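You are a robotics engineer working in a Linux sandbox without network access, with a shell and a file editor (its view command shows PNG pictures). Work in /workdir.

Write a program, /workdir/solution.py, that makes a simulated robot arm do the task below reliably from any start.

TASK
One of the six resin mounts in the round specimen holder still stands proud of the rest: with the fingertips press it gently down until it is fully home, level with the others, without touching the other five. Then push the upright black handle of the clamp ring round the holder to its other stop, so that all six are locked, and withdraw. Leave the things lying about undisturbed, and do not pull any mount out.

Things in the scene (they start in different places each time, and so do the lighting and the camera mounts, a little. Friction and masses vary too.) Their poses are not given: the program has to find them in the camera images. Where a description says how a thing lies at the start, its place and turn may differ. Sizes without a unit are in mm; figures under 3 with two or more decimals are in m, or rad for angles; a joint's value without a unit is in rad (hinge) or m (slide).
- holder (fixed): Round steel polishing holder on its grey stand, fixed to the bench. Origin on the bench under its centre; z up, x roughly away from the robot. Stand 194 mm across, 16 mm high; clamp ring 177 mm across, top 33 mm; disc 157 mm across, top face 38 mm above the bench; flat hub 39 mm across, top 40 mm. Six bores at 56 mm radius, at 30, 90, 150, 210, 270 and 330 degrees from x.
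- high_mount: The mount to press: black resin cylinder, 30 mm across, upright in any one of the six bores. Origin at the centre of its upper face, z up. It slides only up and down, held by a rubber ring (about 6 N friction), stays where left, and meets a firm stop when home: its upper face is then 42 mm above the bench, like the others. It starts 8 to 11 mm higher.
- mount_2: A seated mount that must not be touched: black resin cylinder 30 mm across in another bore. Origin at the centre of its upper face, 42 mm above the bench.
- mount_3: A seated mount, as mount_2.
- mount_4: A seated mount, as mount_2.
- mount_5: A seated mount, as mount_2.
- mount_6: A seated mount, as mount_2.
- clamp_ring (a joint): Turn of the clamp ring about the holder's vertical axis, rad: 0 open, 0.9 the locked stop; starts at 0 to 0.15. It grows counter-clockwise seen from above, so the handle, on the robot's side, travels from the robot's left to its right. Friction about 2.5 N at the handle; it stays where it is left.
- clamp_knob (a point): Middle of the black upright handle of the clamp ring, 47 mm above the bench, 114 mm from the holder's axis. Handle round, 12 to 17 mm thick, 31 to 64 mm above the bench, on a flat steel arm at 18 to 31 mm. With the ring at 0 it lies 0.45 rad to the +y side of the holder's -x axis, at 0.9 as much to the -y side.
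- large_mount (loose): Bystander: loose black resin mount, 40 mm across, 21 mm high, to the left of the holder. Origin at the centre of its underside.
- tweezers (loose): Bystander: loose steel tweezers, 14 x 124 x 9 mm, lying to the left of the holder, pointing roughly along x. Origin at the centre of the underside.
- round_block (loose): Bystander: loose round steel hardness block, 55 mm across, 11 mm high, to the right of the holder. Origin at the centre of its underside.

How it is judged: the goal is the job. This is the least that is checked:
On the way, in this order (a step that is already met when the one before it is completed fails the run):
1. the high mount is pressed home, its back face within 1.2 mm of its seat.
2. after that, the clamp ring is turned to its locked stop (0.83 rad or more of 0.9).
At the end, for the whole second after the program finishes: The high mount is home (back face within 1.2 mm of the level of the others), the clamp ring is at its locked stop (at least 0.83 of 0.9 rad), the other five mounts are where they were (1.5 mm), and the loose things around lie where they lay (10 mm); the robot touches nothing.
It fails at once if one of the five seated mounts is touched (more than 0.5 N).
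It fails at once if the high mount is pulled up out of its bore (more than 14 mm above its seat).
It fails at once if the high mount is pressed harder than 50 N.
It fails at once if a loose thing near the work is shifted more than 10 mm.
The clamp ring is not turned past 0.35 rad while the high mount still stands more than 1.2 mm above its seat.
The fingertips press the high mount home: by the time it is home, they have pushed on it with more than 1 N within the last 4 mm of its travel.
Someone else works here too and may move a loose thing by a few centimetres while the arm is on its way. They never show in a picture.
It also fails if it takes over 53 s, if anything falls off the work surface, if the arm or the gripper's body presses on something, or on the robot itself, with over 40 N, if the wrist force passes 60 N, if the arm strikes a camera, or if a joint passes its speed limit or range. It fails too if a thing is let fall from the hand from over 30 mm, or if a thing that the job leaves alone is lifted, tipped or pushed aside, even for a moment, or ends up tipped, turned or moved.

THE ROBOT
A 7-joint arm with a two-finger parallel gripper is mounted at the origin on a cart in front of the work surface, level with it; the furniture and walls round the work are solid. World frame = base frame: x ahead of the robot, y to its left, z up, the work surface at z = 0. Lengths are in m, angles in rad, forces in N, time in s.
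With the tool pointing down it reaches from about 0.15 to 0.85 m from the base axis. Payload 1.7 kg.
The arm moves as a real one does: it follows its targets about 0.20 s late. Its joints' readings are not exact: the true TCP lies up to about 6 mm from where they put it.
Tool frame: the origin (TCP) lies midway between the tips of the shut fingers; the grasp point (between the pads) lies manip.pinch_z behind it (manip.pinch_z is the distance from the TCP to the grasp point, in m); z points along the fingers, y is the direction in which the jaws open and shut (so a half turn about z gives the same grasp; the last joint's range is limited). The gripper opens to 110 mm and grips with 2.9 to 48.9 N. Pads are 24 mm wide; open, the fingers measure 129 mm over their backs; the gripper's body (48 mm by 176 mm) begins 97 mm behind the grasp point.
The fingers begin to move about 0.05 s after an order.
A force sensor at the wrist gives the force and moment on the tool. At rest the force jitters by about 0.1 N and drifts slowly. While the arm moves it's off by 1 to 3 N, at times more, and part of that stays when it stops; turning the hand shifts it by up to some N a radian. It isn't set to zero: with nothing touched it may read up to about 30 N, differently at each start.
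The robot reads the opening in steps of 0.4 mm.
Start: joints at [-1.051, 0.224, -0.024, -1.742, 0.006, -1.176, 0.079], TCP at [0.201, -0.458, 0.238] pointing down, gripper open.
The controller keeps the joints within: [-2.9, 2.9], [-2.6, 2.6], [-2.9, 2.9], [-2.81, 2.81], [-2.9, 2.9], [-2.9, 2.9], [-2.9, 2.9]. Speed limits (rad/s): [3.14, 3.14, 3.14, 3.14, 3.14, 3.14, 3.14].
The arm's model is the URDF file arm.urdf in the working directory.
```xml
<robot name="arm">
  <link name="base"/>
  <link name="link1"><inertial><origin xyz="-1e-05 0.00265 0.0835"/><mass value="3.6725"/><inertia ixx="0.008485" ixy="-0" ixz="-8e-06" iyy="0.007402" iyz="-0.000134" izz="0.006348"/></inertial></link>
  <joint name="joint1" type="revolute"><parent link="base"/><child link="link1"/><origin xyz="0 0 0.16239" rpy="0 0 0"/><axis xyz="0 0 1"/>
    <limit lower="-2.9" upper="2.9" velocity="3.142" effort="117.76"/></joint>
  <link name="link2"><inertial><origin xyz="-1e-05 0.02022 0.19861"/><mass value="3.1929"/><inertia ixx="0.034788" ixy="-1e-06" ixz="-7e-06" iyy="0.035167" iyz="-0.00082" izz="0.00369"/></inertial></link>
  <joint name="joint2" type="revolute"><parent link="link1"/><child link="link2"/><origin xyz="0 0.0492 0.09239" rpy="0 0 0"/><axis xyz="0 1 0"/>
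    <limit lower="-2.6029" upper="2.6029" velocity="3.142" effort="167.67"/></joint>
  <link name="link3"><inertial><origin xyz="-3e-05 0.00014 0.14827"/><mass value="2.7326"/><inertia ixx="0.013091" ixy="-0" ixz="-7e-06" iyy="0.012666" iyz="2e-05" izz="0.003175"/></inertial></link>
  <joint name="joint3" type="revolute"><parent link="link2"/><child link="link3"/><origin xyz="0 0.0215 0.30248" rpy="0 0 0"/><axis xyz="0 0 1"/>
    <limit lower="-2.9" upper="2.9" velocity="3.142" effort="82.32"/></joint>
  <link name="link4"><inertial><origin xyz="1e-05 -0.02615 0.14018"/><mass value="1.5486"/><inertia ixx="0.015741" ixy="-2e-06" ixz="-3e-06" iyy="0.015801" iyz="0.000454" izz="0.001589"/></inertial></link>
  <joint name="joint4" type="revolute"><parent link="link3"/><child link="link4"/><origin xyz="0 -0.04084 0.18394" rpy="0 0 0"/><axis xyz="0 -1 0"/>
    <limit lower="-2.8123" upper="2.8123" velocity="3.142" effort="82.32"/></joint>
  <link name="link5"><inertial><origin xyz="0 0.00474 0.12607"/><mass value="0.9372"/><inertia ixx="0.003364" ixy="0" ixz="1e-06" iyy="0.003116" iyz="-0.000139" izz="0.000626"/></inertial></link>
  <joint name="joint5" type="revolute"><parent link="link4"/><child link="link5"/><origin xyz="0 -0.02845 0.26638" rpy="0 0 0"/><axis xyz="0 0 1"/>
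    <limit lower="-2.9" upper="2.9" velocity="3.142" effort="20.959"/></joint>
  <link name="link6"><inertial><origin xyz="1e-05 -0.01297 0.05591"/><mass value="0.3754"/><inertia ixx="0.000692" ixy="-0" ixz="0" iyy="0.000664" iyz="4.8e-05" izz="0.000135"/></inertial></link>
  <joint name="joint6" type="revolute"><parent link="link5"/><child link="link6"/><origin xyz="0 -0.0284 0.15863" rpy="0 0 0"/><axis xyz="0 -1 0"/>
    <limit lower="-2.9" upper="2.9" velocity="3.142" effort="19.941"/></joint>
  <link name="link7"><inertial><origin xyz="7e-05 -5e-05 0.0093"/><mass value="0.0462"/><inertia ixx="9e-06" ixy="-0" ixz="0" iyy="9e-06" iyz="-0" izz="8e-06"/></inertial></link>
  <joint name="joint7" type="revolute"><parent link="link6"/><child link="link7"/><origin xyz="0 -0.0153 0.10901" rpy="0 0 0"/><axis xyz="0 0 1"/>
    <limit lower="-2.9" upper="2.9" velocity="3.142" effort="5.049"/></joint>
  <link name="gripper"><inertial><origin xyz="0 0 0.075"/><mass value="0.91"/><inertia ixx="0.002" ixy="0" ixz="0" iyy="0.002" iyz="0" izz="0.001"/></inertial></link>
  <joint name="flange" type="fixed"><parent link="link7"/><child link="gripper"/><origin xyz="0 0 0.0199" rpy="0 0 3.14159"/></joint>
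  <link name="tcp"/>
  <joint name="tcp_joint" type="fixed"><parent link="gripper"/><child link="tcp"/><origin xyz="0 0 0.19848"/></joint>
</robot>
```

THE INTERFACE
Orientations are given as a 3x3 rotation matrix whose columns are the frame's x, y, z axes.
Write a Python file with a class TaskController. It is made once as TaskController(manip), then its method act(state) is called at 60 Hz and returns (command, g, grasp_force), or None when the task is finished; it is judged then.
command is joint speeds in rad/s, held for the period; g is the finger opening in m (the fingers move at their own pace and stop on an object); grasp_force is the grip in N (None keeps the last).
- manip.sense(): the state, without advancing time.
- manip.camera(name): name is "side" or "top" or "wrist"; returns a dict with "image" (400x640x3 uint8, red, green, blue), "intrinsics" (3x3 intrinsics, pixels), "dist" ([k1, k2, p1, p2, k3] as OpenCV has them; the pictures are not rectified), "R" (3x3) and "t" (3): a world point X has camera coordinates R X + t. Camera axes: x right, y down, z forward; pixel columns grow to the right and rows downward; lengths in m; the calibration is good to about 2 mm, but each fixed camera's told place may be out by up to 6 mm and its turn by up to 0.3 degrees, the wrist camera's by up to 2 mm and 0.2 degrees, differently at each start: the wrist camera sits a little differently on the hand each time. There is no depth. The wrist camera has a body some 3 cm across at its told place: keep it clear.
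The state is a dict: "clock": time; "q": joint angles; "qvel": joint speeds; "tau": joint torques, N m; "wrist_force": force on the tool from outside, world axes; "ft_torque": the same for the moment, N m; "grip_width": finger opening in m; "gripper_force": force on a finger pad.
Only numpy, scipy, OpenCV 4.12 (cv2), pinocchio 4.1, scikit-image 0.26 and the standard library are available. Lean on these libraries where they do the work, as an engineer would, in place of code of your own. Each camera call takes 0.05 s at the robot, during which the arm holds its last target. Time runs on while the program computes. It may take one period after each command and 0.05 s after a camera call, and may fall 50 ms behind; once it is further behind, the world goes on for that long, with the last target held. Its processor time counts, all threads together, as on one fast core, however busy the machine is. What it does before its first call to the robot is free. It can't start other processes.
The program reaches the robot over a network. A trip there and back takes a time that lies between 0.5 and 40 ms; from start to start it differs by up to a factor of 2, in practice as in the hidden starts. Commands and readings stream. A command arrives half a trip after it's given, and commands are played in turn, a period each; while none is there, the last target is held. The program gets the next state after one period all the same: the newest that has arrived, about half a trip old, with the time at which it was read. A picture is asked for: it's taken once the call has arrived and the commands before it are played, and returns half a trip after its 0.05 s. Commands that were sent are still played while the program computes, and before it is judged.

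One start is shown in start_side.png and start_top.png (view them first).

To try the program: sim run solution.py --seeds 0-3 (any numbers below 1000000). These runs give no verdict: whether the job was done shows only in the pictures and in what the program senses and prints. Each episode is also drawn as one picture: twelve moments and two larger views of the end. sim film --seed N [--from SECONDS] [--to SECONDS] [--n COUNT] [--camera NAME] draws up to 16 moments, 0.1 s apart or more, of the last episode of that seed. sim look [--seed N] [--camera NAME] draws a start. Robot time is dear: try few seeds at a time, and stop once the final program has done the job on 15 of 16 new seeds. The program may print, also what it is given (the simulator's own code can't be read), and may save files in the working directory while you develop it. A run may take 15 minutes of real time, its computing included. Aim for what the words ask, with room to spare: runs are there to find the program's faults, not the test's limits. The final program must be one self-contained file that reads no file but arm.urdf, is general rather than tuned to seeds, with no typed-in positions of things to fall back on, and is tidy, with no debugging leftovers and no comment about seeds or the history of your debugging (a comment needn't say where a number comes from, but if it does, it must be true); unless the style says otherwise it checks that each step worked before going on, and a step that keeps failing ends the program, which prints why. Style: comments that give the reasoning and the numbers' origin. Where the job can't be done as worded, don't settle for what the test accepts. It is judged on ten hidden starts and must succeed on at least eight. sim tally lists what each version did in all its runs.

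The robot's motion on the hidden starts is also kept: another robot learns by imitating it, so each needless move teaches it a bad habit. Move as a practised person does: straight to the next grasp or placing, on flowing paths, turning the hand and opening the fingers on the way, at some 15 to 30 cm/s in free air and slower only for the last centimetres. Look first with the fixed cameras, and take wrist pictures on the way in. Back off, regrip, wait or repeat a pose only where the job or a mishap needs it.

View /workdir/start_side.png

View /workdir/start_top.png

```bash
cd /workdir; ls -la; sim --help; sim run --help; sim look --help; sim film --help; nproc
```

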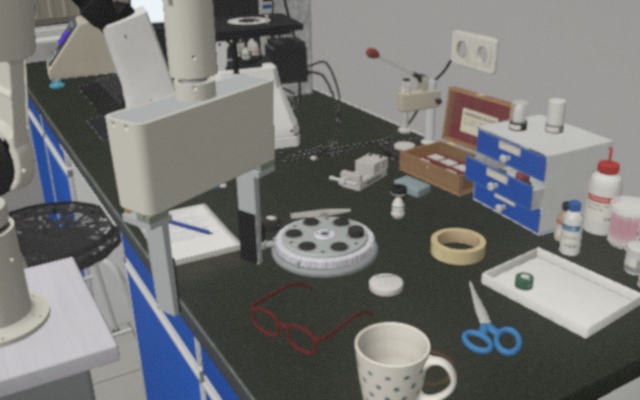

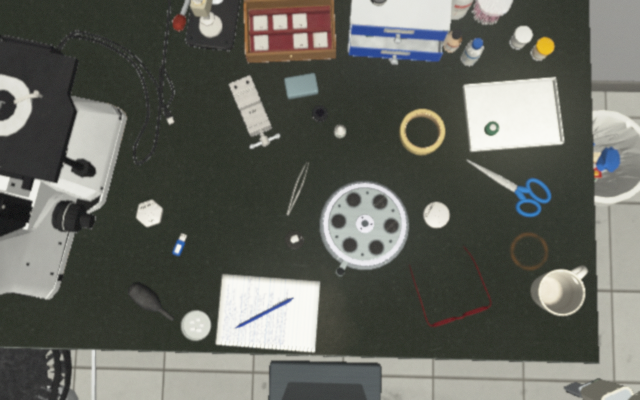

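```text
total 756
drwxr-xr-x  3 agent agent   4096 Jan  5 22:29 .
drwxr-xr-x 23 root  root    4096 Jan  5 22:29 ..
-rw-r--r--  1 agent agent   3458 Jan  1  1970 arm.urdf
drwxr-xr-x  2 agent agent   4096 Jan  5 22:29 pics
-rw-r--r--  1 agent agent 390697 Jan  1  1970 start_side.png
-rw-r--r--  1 agent agent 364200 Jan  1  1970 start_top.png
usage: sim [-h] {run,look,film,tally} ...

positional arguments:
  {run,look,film,tally}

options:
  -h, --help            show this help message and exit
usage: sim run [-h] [--seeds SEEDS] [--film] program

positional arguments:
  program

options:
  -h, --help     show this help message and exit
  --seeds SEEDS
  --film
usage: sim look [-h] [--seed SEED] [--camera CAMERA]

options:
  -h, --help       show this help message and exit
  --seed SEED
  --camera CAMERA
usage: sim film [-h] [--seed SEED] [--from START] [--to STOP] [--n N]
                [--camera CAMERA]

options:
  -h, --help       show this help message and exit
  --seed SEED
  --from START
  --to STOP
  --n N
  --camera CAMERA
4
```

```bash
cd /workdir; mkdir -p d; cat > probe0.py <<'E'
import numpy as np, pickle, time, os
class TaskController:
    def __init__(s, m):
        s.m=m
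        print([a for a in dir(m) if not a.startswith('_')], m.pinch_z)
    def act(s, st):
        d={n:s.m.camera(n) for n in ('top','side','wrist')}
        d['st']=st
        np.set_printoptions(precision=4,suppress=True)
        f='d/p0_%d.pkl'%(time.time()*1000)
        print(f,st)
        for n in ('top','side','wrist'):
            c=d[n]; print(n,c['intrinsics'].ravel(),c['dist'],-c['R'].T@c['t'],c['R'].ravel())
        pickle.dump(d,open(f,'wb'))
        return None
E
sim run probe0.py --seeds 0-5; ls d pics
```

```text
seed 0: ran (1.57 s)
  peaks (forces smoothed over 0.04 s; joint_speed as a share of its limit): {'wrist_N': 0.01, 'joint_speed': 0.0}
  printed:
    ['MotionError', 'camera', 'pinch_z', 'sense'] 0.0115
    d/p0_1799188181292.pkl {'clock': 0.0, 'q': array([-1.0513,  0.2236, -0.0239, -1.7425,  0.0058, -1.1758,  0.0792]), 'qvel': array([-0.0019, -0.0009, -0.0017,  0.0001,  0.001 ,  0.0029,  0.    ]), 'tau': array([ -0.0523, -21.1083,  -0.7192,  11.7588,  -0.468 ,   0.0163,
             0.0505]), 'wrist_force': array([  4.1665,   7.9191, -13.2588]), 'ft_torque': array([ 0.2446, -0.0173,  0.0631]), 'gripper_force': 0.0, 'grip_width': 0.110405}
    top [642.352    0.     317.3595   0.     642.352  200.7927   0.       0.
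       1.    ] [-0.0039  0.      0.      0.      0.    ] [0.4347 0.0384 1.3676] [ 0.0026 -1.      0.0019 -0.9924 -0.0029 -0.1228  0.1228 -0.0016 -0.9924]
    side [687.5788   0.     312.152    0.     687.5788 189.6544   0.       0.
       1.    ] [-0.0701  0.      0.      0.      0.    ] [ 0.0014 -1.0466  0.5849] [ 0.8725 -0.4881 -0.0217 -0.2114 -0.3371 -0.9174  0.4405  0.805  -0.3973]
    wrist [431.6902   0.     322.7533   0.     431.6902 198.2088   0.       0.
       1.    ] [-0.1183  0.      0.      0.      0.    ] [ 0.2303 -0.5271  0.4177] [-0.9145 -0.4046 -0.0003 -0.3915  0.8846  0.2534 -0.1023  0.2319 -0.9674]
seed 1: ran (1.56 s)
  peaks (forces smoothed over 0.04 s; joint_speed as a share of its limit): {'wrist_N': 0.01, 'joint_speed': 0.0}
  printed:
    ['MotionError', 'camera', 'pinch_z', 'sense'] 0.0115
    d/p0_1799188181146.pkl {'clock': 0.0, 'q': array([-1.0513,  0.2236, -0.0239, -1.7425,  0.0058, -1.1758,  0.0792]), 'qvel': array([-0.0016, -0.0002,  0.0018,  0.0017,  0.0012,  0.0015,  0.0006]), 'tau': array([ -0.0449, -21.0535,  -0.6928,  11.824 ,  -0.4192,   0.0373,
             0.0497]), 'wrist_force': array([ 1.1547, -7.6129, -3.4207]), 'ft_torque': array([ 0.0231, -0.0136,  0.0073]), 'gripper_force': 0.0, 'grip_width': 0.110405}
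    top [642.352    0.     317.3595   0.     642.352  200.7927   0.       0.
       1.    ] [-0.0039  0.      0.      0.      0.    ] [0.4344 0.0277 1.3631] [-0.0192 -0.9998  0.0047 -0.995   0.0187 -0.0985  0.0984 -0.0066 -0.9951]
    side [687.5788   0.     312.152    0.     687.5788 189.6544   0.       0.
       1.    ] [-0.0701  0.      0.      0.      0.    ] [ 0.019  -1.0416  0.6081] [ 0.8783 -0.478  -0.0096 -0.2124 -0.3722 -0.9035  0.4283  0.7956 -0.4285]
    wrist [431.6902   0.     322.7533   0.     431.6902 198.2088   0.       0.
       1.    ] [-0.1183  0.      0.      0.      0.    ] [ 0.2303 -0.5271  0.4177] [-0.9145 -0.4046 -0.0003 -0.3915  0.8846  0.2534 -0.1023  0.2319 -0.9674]
seed 2: ran (1.55 s)
  peaks (forces smoothed over 0.04 s; joint_speed as a share of its limit): {'wrist_N': 0.01, 'joint_speed': 0.0}
  printed:
    ['MotionError', 'camera', 'pinch_z', 'sense'] 0.0115
    d/p0_1799188181158.pkl {'clock': 0.0, 'q': array([-1.0513,  0.2236, -0.0239, -1.7425,  0.0058, -1.1758,  0.0792]), 'qvel': array([ 0.0011,  0.0005,  0.0009, -0.0012,  0.001 ,  0.0005,  0.    ]), 'tau': array([ -0.0533, -21.1038,  -0.7748,  11.7582,  -0.453 ,   0.02  ,
            -0.0088]), 'wrist_force': array([ -0.3123,  -2.8489, -11.3952]), 'ft_torque': array([ 0.0798, -0.16  ,  0.0353]), 'gripper_force': 0.0, 'grip_width': 0.110405}
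    top [642.352    0.     317.3595   0.     642.352  200.7927   0.       0.
       1.    ] [-0.0039  0.      0.      0.      0.    ] [0.4207 0.0201 1.392 ] [-0.0293 -0.9996 -0.0064 -0.9924  0.0298 -0.1191  0.1193  0.0028 -0.9929]
    side [687.5788   0.     312.152    0.     687.5788 189.6544   0.       0.
       1.    ] [-0.0701  0.      0.      0.      0.    ] [ 0.0241 -1.0467  0.6031] [ 0.8805 -0.4738 -0.0174 -0.2005 -0.3389 -0.9192  0.4296  0.8128 -0.3934]
    wrist [431.6902   0.     322.7533   0.     431.6902 198.2088   0.       0.
       1.    ] [-0.1183  0.      0.      0.      0.    ] [ 0.2303 -0.5271  0.4177] [-0.9145 -0.4046 -0.0003 -0.3915  0.8846  0.2534 -0.1023  0.2319 -0.9674]
seed 3: ran (1.55 s)
  peaks (forces smoothed over 0.04 s; joint_speed as a share of its limit): {'wrist_N': 0.01, 'joint_speed': 0.0}
  printed:
    ['MotionError', 'camera', 'pinch_z', 'sense'] 0.0115
    d/p0_1799188180765.pkl {'clock': 0.0, 'q': array([-1.0513,  0.2236, -0.0239, -1.7425,  0.0058, -1.1758,  0.0792]), 'qvel': array([ 0.0002,  0.0009, -0.0006, -0.0008,  0.0001, -0.0011, -0.0002]), 'tau': array([  0.0024, -21.0804,  -0.7462,  11.7081,  -0.4544,   0.0518,
             0.0611]), 'wrist_force': array([3.7571, 0.0342, 0.4472]), 'ft_torque': array([-0.0074, -0.055 ,  0.0209]), 'gripper_force': 0.0, 'grip_width': 0.110405}
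    top [642.352    0.     317.3595   0.     642.352  200.7927   0.       0.
       1.    ] [-0.0039  0.      0.      0.      0.    ] [0.436  0.0197 1.3869] [-0.0125 -0.9999 -0.004  -0.9943  0.0128 -0.1058  0.1058  0.0026 -0.9944]
    side [687.5788   0.     312.152    0.     687.5788 189.6544   0.       0.
       1.    ] [-0.0701  0.      0.      0.      0.    ] [ 0.001  -1.0491  0.5998] [ 0.8826 -0.4692  0.0284 -0.1695 -0.3739 -0.9119  0.4385  0.8    -0.4095]
    wrist [431.6902   0.     322.7533   0.     431.6902 198.2088   0.       0.
       1.    ] [-0.1183  0.      0.      0.      0.    ] [ 0.2303 -0.5271  0.4177] [-0.9145 -0.4046 -0.0003 -0.3915  0.8846  0.2534 -0.1023  0.2319 -0.9674]
seed 4: ran (1.54 s)
  peaks (forces smoothed over 0.04 s; joint_speed as a share of its limit): {'wrist_N': 0.01, 'joint_speed': 0.0}
  printed:
    ['MotionError', 'camera', 'pinch_z', 'sense'] 0.0115
    d/p0_1799188190193.pkl {'clock': 0.0, 'q': array([-1.0513,  0.2236, -0.0239, -1.7425,  0.0058, -1.1758,  0.0792]), 'qvel': array([-0.0005, -0.001 , -0.001 ,  0.0006,  0.0008, -0.0003, -0.0002]), 'tau': array([ -0.0336, -21.1482,  -0.7662,  11.7682,  -0.4794,   0.0922,
            -0.0221]), 'wrist_force': array([-9.4066, -0.8316, -2.8196]), 'ft_torque': array([-0.0253,  0.2458,  0.0835]), 'gripper_force': 0.0, 'grip_width': 0.110405}
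    top [642.352    0.     317.3595   0.     642.352  200.7927   0.       0.
       1.    ] [-0.0039  0.      0.      0.      0.    ] [0.4363 0.0269 1.3596] [-0.0323 -0.9995  0.0037 -0.9915  0.0315 -0.1261  0.126  -0.0077 -0.992 ]
    side [687.5788   0.     312.152    0.     687.5788 189.6544   0.       0.
       1.    ] [-0.0701  0.      0.      0.      0.    ] [ 0.009  -1.0403  0.6092] [ 0.8763 -0.4813  0.0203 -0.1802 -0.3666 -0.9127  0.4467  0.7962 -0.408 ]
    wrist [431.6902   0.     322.7533   0.     431.6902 198.2088   0.       0.
       1.    ] [-0.1183  0.      0.      0.      0.    ] [ 0.2303 -0.5271  0.4177] [-0.9145 -0.4046 -0.0003 -0.3915  0.8846  0.2534 -0.1023  0.2319 -0.9674]
seed 5: ran (1.54 s)
  peaks (forces smoothed over 0.04 s; joint_speed as a share of its limit): {'wrist_N': 0.01, 'joint_speed': 0.0}
  printed:
    ['MotionError', 'camera', 'pinch_z', 'sense'] 0.0115
    d/p0_1799188189123.pkl {'clock': 0.0, 'q': array([-1.0513,  0.2236, -0.0239, -1.7425,  0.0058, -1.1758,  0.0792]), 'qvel': array([-0.0009, -0.0018,  0.0004,  0.0001,  0.0009, -0.0023, -0.0013]), 'tau': array([ -0.0108, -21.1615,  -0.7159,  11.6829,  -0.4893,   0.0064,
             0.0729]), 'wrist_force': array([ 1.7752, -9.301 , -1.832 ]), 'ft_torque': array([-0.6345, -0.066 , -0.2525]), 'gripper_force': 0.0, 'grip_width': 0.110405}
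    top [642.352    0.     317.3595   0.     642.352  200.7927   0.       0.
       1.    ] [-0.0039  0.      0.      0.      0.    ] [0.4097 0.0264 1.391 ] [-0.0202 -0.9998  0.0015 -0.991   0.0198 -0.1321  0.1321 -0.0041 -0.9912]
    side [687.5788   0.     312.152    0.     687.5788 189.6544   0.       0.
       1.    ] [-0.0701  0.      0.      0.      0.    ] [ 0.031  -1.051   0.5929] [ 0.8898 -0.456  -0.0201 -0.1989 -0.3478 -0.9162  0.4108  0.8192 -0.4001]
    wrist [431.6902   0.     322.7533   0.     431.6902 198.2088   0.       0.
       1.    ] [-0.1183  0.      0.      0.      0.    ] [ 0.2303 -0.5271  0.4177] [-0.9145 -0.4046 -0.0003 -0.3915  0.8846  0.2534 -0.1023  0.2319 -0.9674]
6 run
d:
p0_1799188180765.pkl
p0_1799188181146.pkl
p0_1799188181158.pkl
p0_1799188181292.pkl
p0_1799188189123.pkl
p0_1799188190193.pkl

pics:
```

```bash
cd /workdir; cat > v0.py <<'E'
import pickle,glob,cv2,numpy as np
rows=[]
def proj(c,P):
    return cv2.projectPoints(np.array(P,float).reshape(-1,3),cv2.Rodrigues(c['R'])[0],c['t'],c['intrinsics'],np.array(c['dist']))[0].reshape(-1,2)
T=[];S=[]
for f in sorted(glob.glob('d/p0*')):
    d=pickle.load(open(f,'rb'))
    u,v=proj(d['top'],[.55,-.05,.04])[0].astype(int)
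    T.append(cv2.resize(d['top']['image'][v-80:v+80,u-110:u+110],None,fx=3,fy=3,interpolation=cv2.INTER_CUBIC))
    u,v=proj(d['side'],[.55,-.05,.04])[0].astype(int)
    S.append(cv2.resize(d['side']['image'][v-60:v+60,u-110:u+110],None,fx=3,fy=3,interpolation=cv2.INTER_CUBIC))
cv2.imwrite('a.png',np.vstack([np.hstack(T[:3]),np.hstack(T[3:])])[...,::-1])
cv2.imwrite('b.png',np.vstack([np.hstack(S[:3]),np.hstack(S[3:])])[...,::-1])
cv2.imwrite('c.png',d['wrist']['image'][...,::-1])
E
python3 v0.py
```

View /workdir/a.png

View /workdir/b.png

View /workdir/c.png

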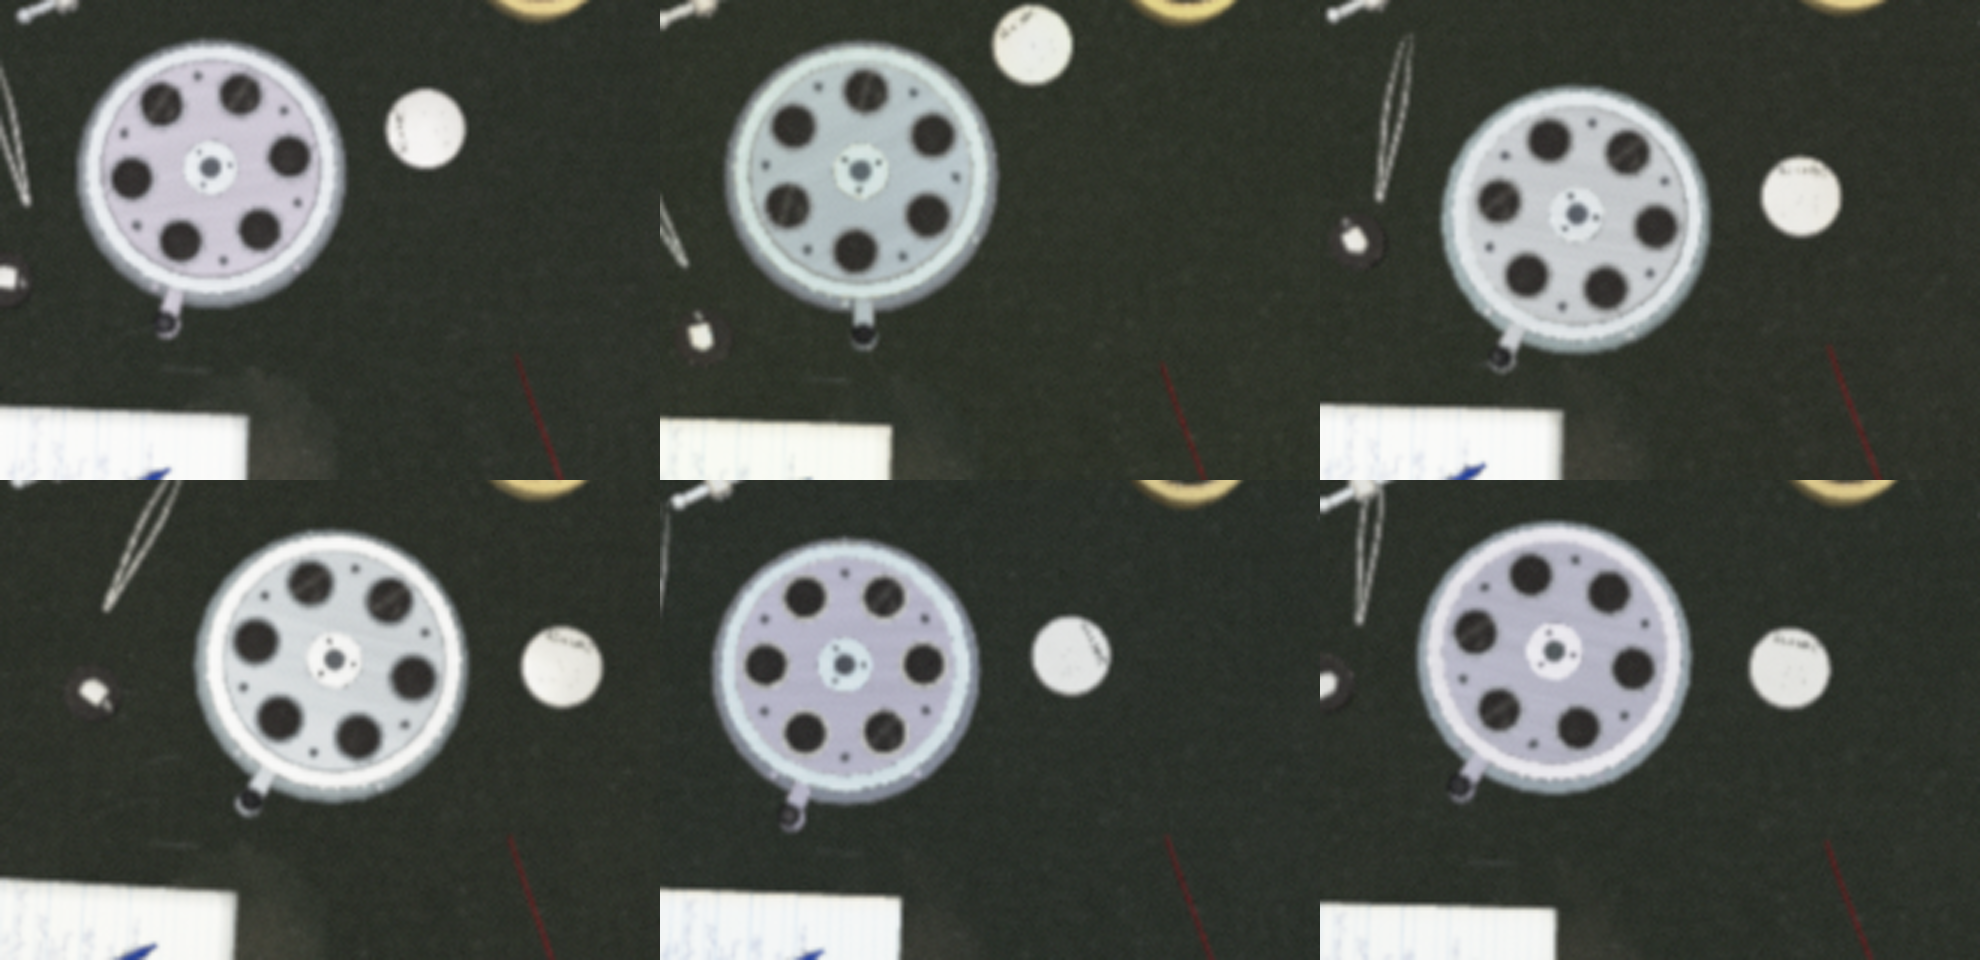

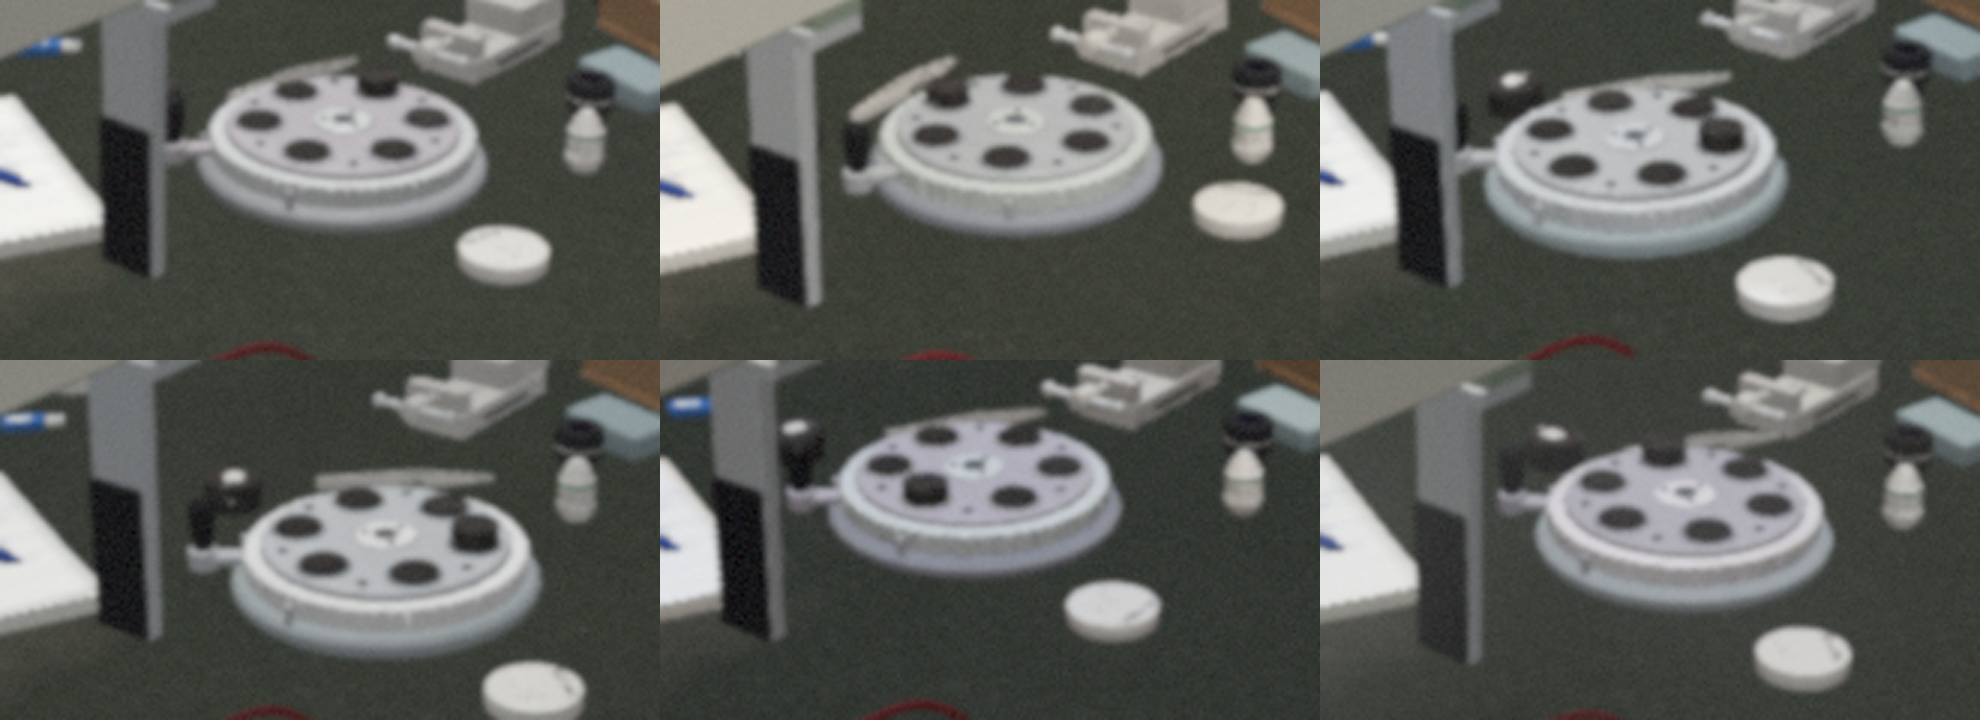

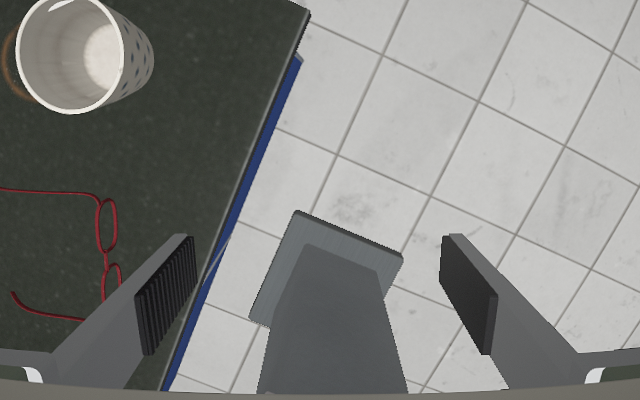

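```bash
cd /workdir; cat > solution.py <<'E'
"""Press the proud mount home, then push the clamp ring's handle to its locked stop.

The top camera finds the holder and its handle and the side camera tells which mount is
proud. A wrist picture on the way in places the holder relative to the hand, which cancels
most of the fixed cameras' and the joint readings' errors. Both pushes are made with shut
fingers and are ended by the wrist force. Units: m, rad, N, s.
"""
from collections import deque
from dataclasses import dataclass

import cv2
import numpy as np
import pinocchio as pin
from scipy.ndimage import gaussian_filter1d, map_coordinates
from scipy.optimize import least_squares

cv2.setNumThreads(1)  # processor time is charged for all threads together

DT = 1 / 60
UP = np.array([0.0, 0.0, 1.0])

# Geometry, from the task description.
BORE_CIRCLE = 0.056
BORE_ANGLES = np.radians(30 + 60 * np.arange(6))
MOUNT_RADIUS = 0.015
DISC_RADIUS, DISC_TOP = 0.0785, 0.038
RING_RADIUS, RING_TOP = 0.0885, 0.033
SEATED_TOP = 0.042
PROUD_MIN, PROUD_MAX = 0.008, 0.011
PROUD_MEAN = (PROUD_MIN + PROUD_MAX) / 2
HANDLE_CIRCLE, HANDLE_RADIUS = 0.114, 0.0085
HANDLE_FOOT, HANDLE_TOP = 0.031, 0.064
HANDLE_OPEN = np.pi - 0.45  # bearing of the handle in the holder's frame at ring angle 0
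RING_START_MAX, RING_LOCKED = 0.15, 0.9
FINGER_THICKNESS = (0.129 - 0.110) / 2  # width over the backs less the opening


class Failure(Exception):
    """A step did not work and the job cannot go on."""


def radial(angle):
    """Horizontal unit vector(s) with the given bearing(s)."""
    return np.stack([np.cos(angle), np.sin(angle), np.zeros_like(angle)], axis=-1)


# ---------------------------------------------------------------------------- vision

@dataclass
class Holder:
    origin: np.ndarray
    yaw: float

    def bores(self):
        """The six bores' centres, at bench level."""
        return self.origin + BORE_CIRCLE * radial(self.yaw + BORE_ANGLES)

    def handle_bearing(self, ring):
        return self.yaw + HANDLE_OPEN + ring


class View:
    """One grey picture with its calibration."""

    def __init__(self, shot):
        self.grey = cv2.cvtColor(shot["image"], cv2.COLOR_RGB2GRAY).astype(np.float32)
        self.K = np.asarray(shot["intrinsics"], float)
        self.dist = np.asarray(shot["dist"], float)
        self.R, self.t = np.asarray(shot["R"], float), np.asarray(shot["t"], float)
        self.eye = -self.R.T @ self.t

    def project(self, points):
        pixels, _ = cv2.projectPoints(points.reshape(-1, 3), cv2.Rodrigues(self.R)[0],
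                                      self.t, self.K, self.dist)
        return pixels.reshape(*points.shape[:-1], 2)

    def on_plane(self, pixels, z):
        """World points at height z that are seen at the given pixels."""
        rays = cv2.undistortPoints(np.float64(pixels).reshape(-1, 1, 2), self.K, self.dist)
        rays = np.c_[rays[:, 0], np.ones(len(rays))] @ self.R
        return self.eye + rays * (z - self.eye[2]) / rays[:, 2:]

    def sample(self, pixels):
        """Grey levels at fractional pixels; NaN outside the picture."""
        return map_coordinates(self.grey, [pixels[..., 1], pixels[..., 0]], order=1, cval=np.nan)


def find_holder(top):
    """Rough holder pose (yaw modulo 60 degrees): the best hexagon of dark round spots."""
    radius = MOUNT_RADIUS * top.K[0, 0] / (top.eye[2] - SEATED_TOP)
    half = int(round(1.45 * radius))  # the bright disc reaches 1.5 radii from a bore's centre
    distance = np.hypot(*np.mgrid[-half:half + 1, -half:half + 1])
    spot = np.clip((distance - radius) / 2, -0.5, 0.5).astype(np.float32)
    match = np.pad(cv2.matchTemplate(top.grey, spot, cv2.TM_CCOEFF_NORMED), half)
    rows, cols = np.nonzero((match > 0.6) & (match == cv2.dilate(match, np.ones((half, half)))))
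    if len(rows) < 5:
        raise Failure("the top camera shows no mounts")
    spots = top.on_plane(np.c_[cols, rows], SEATED_TOP) - SEATED_TOP * UP

    # Two neighbouring bores and the centre form an equilateral triangle.
    slack = 0.006  # three pixels
    spacing = np.linalg.norm(spots[:, None] - spots, axis=-1)
    best, best_misses = None, np.full(6, slack)
    for i, j in np.argwhere(abs(spacing - BORE_CIRCLE) < slack):
        side = spots[j] - spots[i]
        bearing = np.arctan2(side[1], side[0]) - 2 * np.pi / 3
        holder = Holder(spots[i] - BORE_CIRCLE * radial(bearing),
                        bearing % (np.pi / 3) - BORE_ANGLES[0])
        misses = np.linalg.norm(holder.bores()[:, None] - spots, axis=-1).min(axis=1)
        misses = np.minimum(misses, slack)
        if misses.sum() < best_misses.sum():
            best, best_misses = holder, misses
    if np.count_nonzero(best_misses < slack) < 5:
        raise Failure("the top camera shows no circle of six mounts")
    return best


def fit_holder(view, guess, lifts, reach):
    """Refine the holder's pose on the outlines of the black mounts against the steel.

    lifts: how far each mount is taken to stand proud; reach: how far off the guess may be.
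    A mount's outline is its upper rim on the side away from the camera and its foot on the
    near side. Returns the pose, and each mount's measured lift (NaN where it is hidden).
    """
    outward = radial(np.linspace(0, 2 * np.pi, 32, endpoint=False))
    far = (guess.bores() - view.eye) @ outward.T + MOUNT_RADIUS > 0

    def outline(x):
        centres = Holder(x[:3], x[3]).bores()
        z = np.where(far, SEATED_TOP + x[5:, None], DISC_TOP)
        return view.project(centres[:, None] + MOUNT_RADIUS * outward + z[..., None] * UP)

    # Unknowns: origin, yaw, the pixels by which blur swells a dark spot, and the six lifts.
    start = np.r_[guess.origin, guess.yaw, 0.0, lifts]
    spread = np.r_[0.02, 0.02, 0.004, 0.1, 0.5, np.full(6, 0.004)]
    scale = view.K[0, 0] / np.linalg.norm(guess.origin + DISC_TOP * UP - view.eye)
    x = start
    for search in (reach, reach / 2, 0.002):
        pixels = outline(x)
        rim = view.project(Holder(x[:3], x[3]).bores()[:, None] + MOUNT_RADIUS * outward
                           + DISC_TOP * UP)
        along = np.roll(rim, -1, axis=1) - np.roll(rim, 1, axis=1)
        normal = along[..., ::-1] * [-1, 1] / np.linalg.norm(along, axis=-1, keepdims=True)
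        span = max(search * scale, 3.0)
        steps = np.arange(-span, span + 0.01, 0.5)
        profile = view.sample(pixels[:, :, None] + steps[:, None] * normal[:, :, None])
        if np.isnan(profile).all():
            raise Failure("the holder is out of the camera's view")

        # The edge is the nearest place where the grey level rises through the mid level.
        mid = np.mean(np.nanpercentile(profile, [15, 85]))
        rising = (profile[..., :-1] < mid) & (profile[..., 1:] >= mid)
        found = rising.any(axis=-1)
        if np.count_nonzero(found.mean(axis=1) > 0.5) < 3:
            raise Failure("fewer than three mounts can be made out")
        index = np.where(rising, abs(steps[:-1] + 0.25), np.inf).argmin(axis=-1)[found]
        below, above = (profile[found][np.arange(len(index)), index + k] for k in (0, 1))
        shift = steps[index] + 0.5 * (mid - below) / (above - below)
        edges = pixels[found] + shift[:, None] * normal[found]

        def residuals(x):
            miss = ((edges - outline(x)[found]) * normal[found]).sum(axis=-1) - x[4]
            return np.r_[miss, (x - start) / spread]

        fit = least_squares(residuals, x, x_scale=spread, loss="cauchy", f_scale=span / 4,
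                            max_nfev=5)
        x = fit.x

    agrees = np.zeros_like(found)
    agrees[found] = abs(fit.fun[:len(edges)]) < 1.0
    if np.count_nonzero(agrees.mean(axis=1) > 0.5) < 3:
        raise Failure("the mounts' outlines do not fit the holder")
    seen = (agrees & far).sum(axis=1) > 0.6 * far.sum(axis=1)
    return Holder(x[:3], x[3]), np.where(seen, x[5:], np.nan)


def find_proud_mount(side, holder):
    """Index of the proud mount: the one that hides steel a seated mount would leave bright.

    The farthest mount stands against the dark bench and has no such pixels. It scores zero,
    so it wins just when the other five are all seen to be seated.
    """
    circle = radial(np.linspace(0, 2 * np.pi, 48, endpoint=False))

    def silhouette(centre, *rims):
        points = np.vstack([centre + r * circle + z * UP for r, z in rims])
        hull = cv2.convexHull(np.int32(np.round(side.project(points) * 16)))
        return cv2.fillConvexPoly(np.zeros(side.grey.shape, np.uint8), hull, 1, shift=4)

    def mount(centre, top):
        return silhouette(centre, (MOUNT_RADIUS, DISC_TOP), (MOUNT_RADIUS, top)) > 0

    body = silhouette(holder.origin, (DISC_RADIUS, DISC_TOP), (RING_RADIUS, RING_TOP))
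    resin = np.any([mount(bore, SEATED_TOP) for bore in holder.bores()], axis=0)
    steel = (cv2.erode(body, np.ones((3, 3))) > 0) & ~resin
    mid = (np.median(side.grey[steel]) + np.median(side.grey[resin])) / 2
    scores = [np.sum(mid - side.grey[steel & mount(bore, SEATED_TOP + PROUD_MIN)])
              for bore in holder.bores()]
    return int(np.argmax(scores)), np.array(scores)/mid


def find_ring_angle(view, holder, low, high):
    """Ring angle between low and high, and how clearly it shows (0 to about 1).

    The mark is the bright steel arm between the stand's rim (97 mm) and the handle
    (105 mm), with the handle's black top just beyond it.
    """
    step = 0.002
    angles = np.arange(low - 0.2, high + 0.2, step)  # the margin feeds the smoothing
    outward = radial(holder.handle_bearing(angles))

    def grey(radii, z):
        points = holder.origin + radii[:, None, None] * outward + z * UP
        return view.sample(view.project(points)).mean(axis=0)

    arm = grey(np.linspace(0.100, 0.104, 5), HANDLE_FOOT)
    cap = grey(HANDLE_CIRCLE + np.linspace(-0.003, 0.003, 5), HANDLE_TOP)
    steel = np.nanmedian(grey(np.array([(DISC_RADIUS + RING_RADIUS) / 2]), RING_TOP))
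    # Smoothing over about the arm's half width puts the peak on its centre line.
    score = gaussian_filter1d(np.nan_to_num((arm - cap) / steel), 0.05 / step)
    best = np.argmax(np.where((angles >= low) & (angles <= high), score, -np.inf))
    return angles[best], score[best]


def survey(top, side):
    """Holder pose, ring angle and index of the proud mount, from the fixed cameras."""
    holder, _ = fit_holder(top, find_holder(top), np.zeros(6), 0.006)
    # The bores repeat every 60 degrees; only the true yaw has the handle in its start range.
    options = [Holder(holder.origin, holder.yaw + k * np.pi / 3) for k in (-1, 0, 1)]
    marks = [find_ring_angle(top, h, -0.05, RING_START_MAX + 0.05) for h in options]
    holder, (ring, clarity) = max(zip(options, marks), key=lambda option: option[1][1])
    if clarity < 0.25:
        raise Failure("the top camera does not show the clamp ring's handle")
    # The two cameras may disagree by some 15 mm, so the side picture gets its own fit.
    from_side, l = fit_holder(side, holder, np.zeros(6), 0.016)
    return holder, ring, find_proud_mount(side, from_side), from_side, l, marks
E
cat > t0.py <<'E'
import pickle,glob,time,numpy as np
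from solution import *
np.set_printoptions(precision=3,suppress=True,linewidth=200)
for f in sorted(glob.glob('d/p0*')):
    d=pickle.load(open(f,'rb'));t=time.process_time()
    h,r,(k,sc),fs,l,m=survey(View(d['top']),View(d['side']))
    print(h.origin*1e3,round(h.yaw,3),round(r,3),k,sc.round(1),(fs.origin-h.origin)*1e3,round(fs.yaw-h.yaw,3),(l*1e3).round(1),np.array(m)[:,1],round(time.process_time()-t,3))
E
python3 t0.py
```

```text
[603.673  34.905   0.767] 0.127 0.026 0 [  0.3  -1.4 -17.  -19.7 -18.6 -13.8] [ 2.793  4.387 -5.333] -0.0 [ nan  0.4 -0.5 -0.3 -0.3 -0.5] [0.003 0.423 0.015] 0.134
[601.797  41.042  -0.909] 0.44 0.012 1 [  0.    3.4 -16.4 -24.7 -18.6  -6.3] [  6.487 -12.208  -0.669] -0.009 [ nan  nan -3.2 -3.1 -2.3 -2.2] [0.001 0.472 0.008] 0.094
[571.425   3.152   1.323] -0.193 0.12 5 [ -3.9  -1.  -16.3 -24.6 -25.8  20. ] [-4.676  1.515  3.537] 0.002 [ nan  0.9 -0.5 -0.7 -0.5  8.9] [0.014 0.492 0.013] 0.116
[593.536 -50.518   0.662] -0.227 0.14 5 [ -2.7  -1.1 -19.4 -27.9 -29.   23.4] [-6.758 -1.346 -2.647] 0.001 [ nan  1.7 -0.7 -0.8 -0.8  9. ] [0.011 0.486 0.017] 0.118
[594.354  53.167  -1.445] -0.015 0.094 3 [ -1.   -0.3 -16.8  16.2 -20.4 -18.9] [-2.641  0.998  4.164] 0.005 [nan 1.1 0.4 8.6 0.1 0.1] [0.016 0.384 0.022] 0.128
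[602.695  16.025  -2.6  ] -0.256 0.066 1 [ -1.6   0.2 -10.9 -20.3 -22.3 -16.2] [ 2.701 -6.911  0.255] 0.007 [ nan  nan -0.6 -0.4 -0.6 -0.8] [0.007 0.421 0.019] 0.129
```

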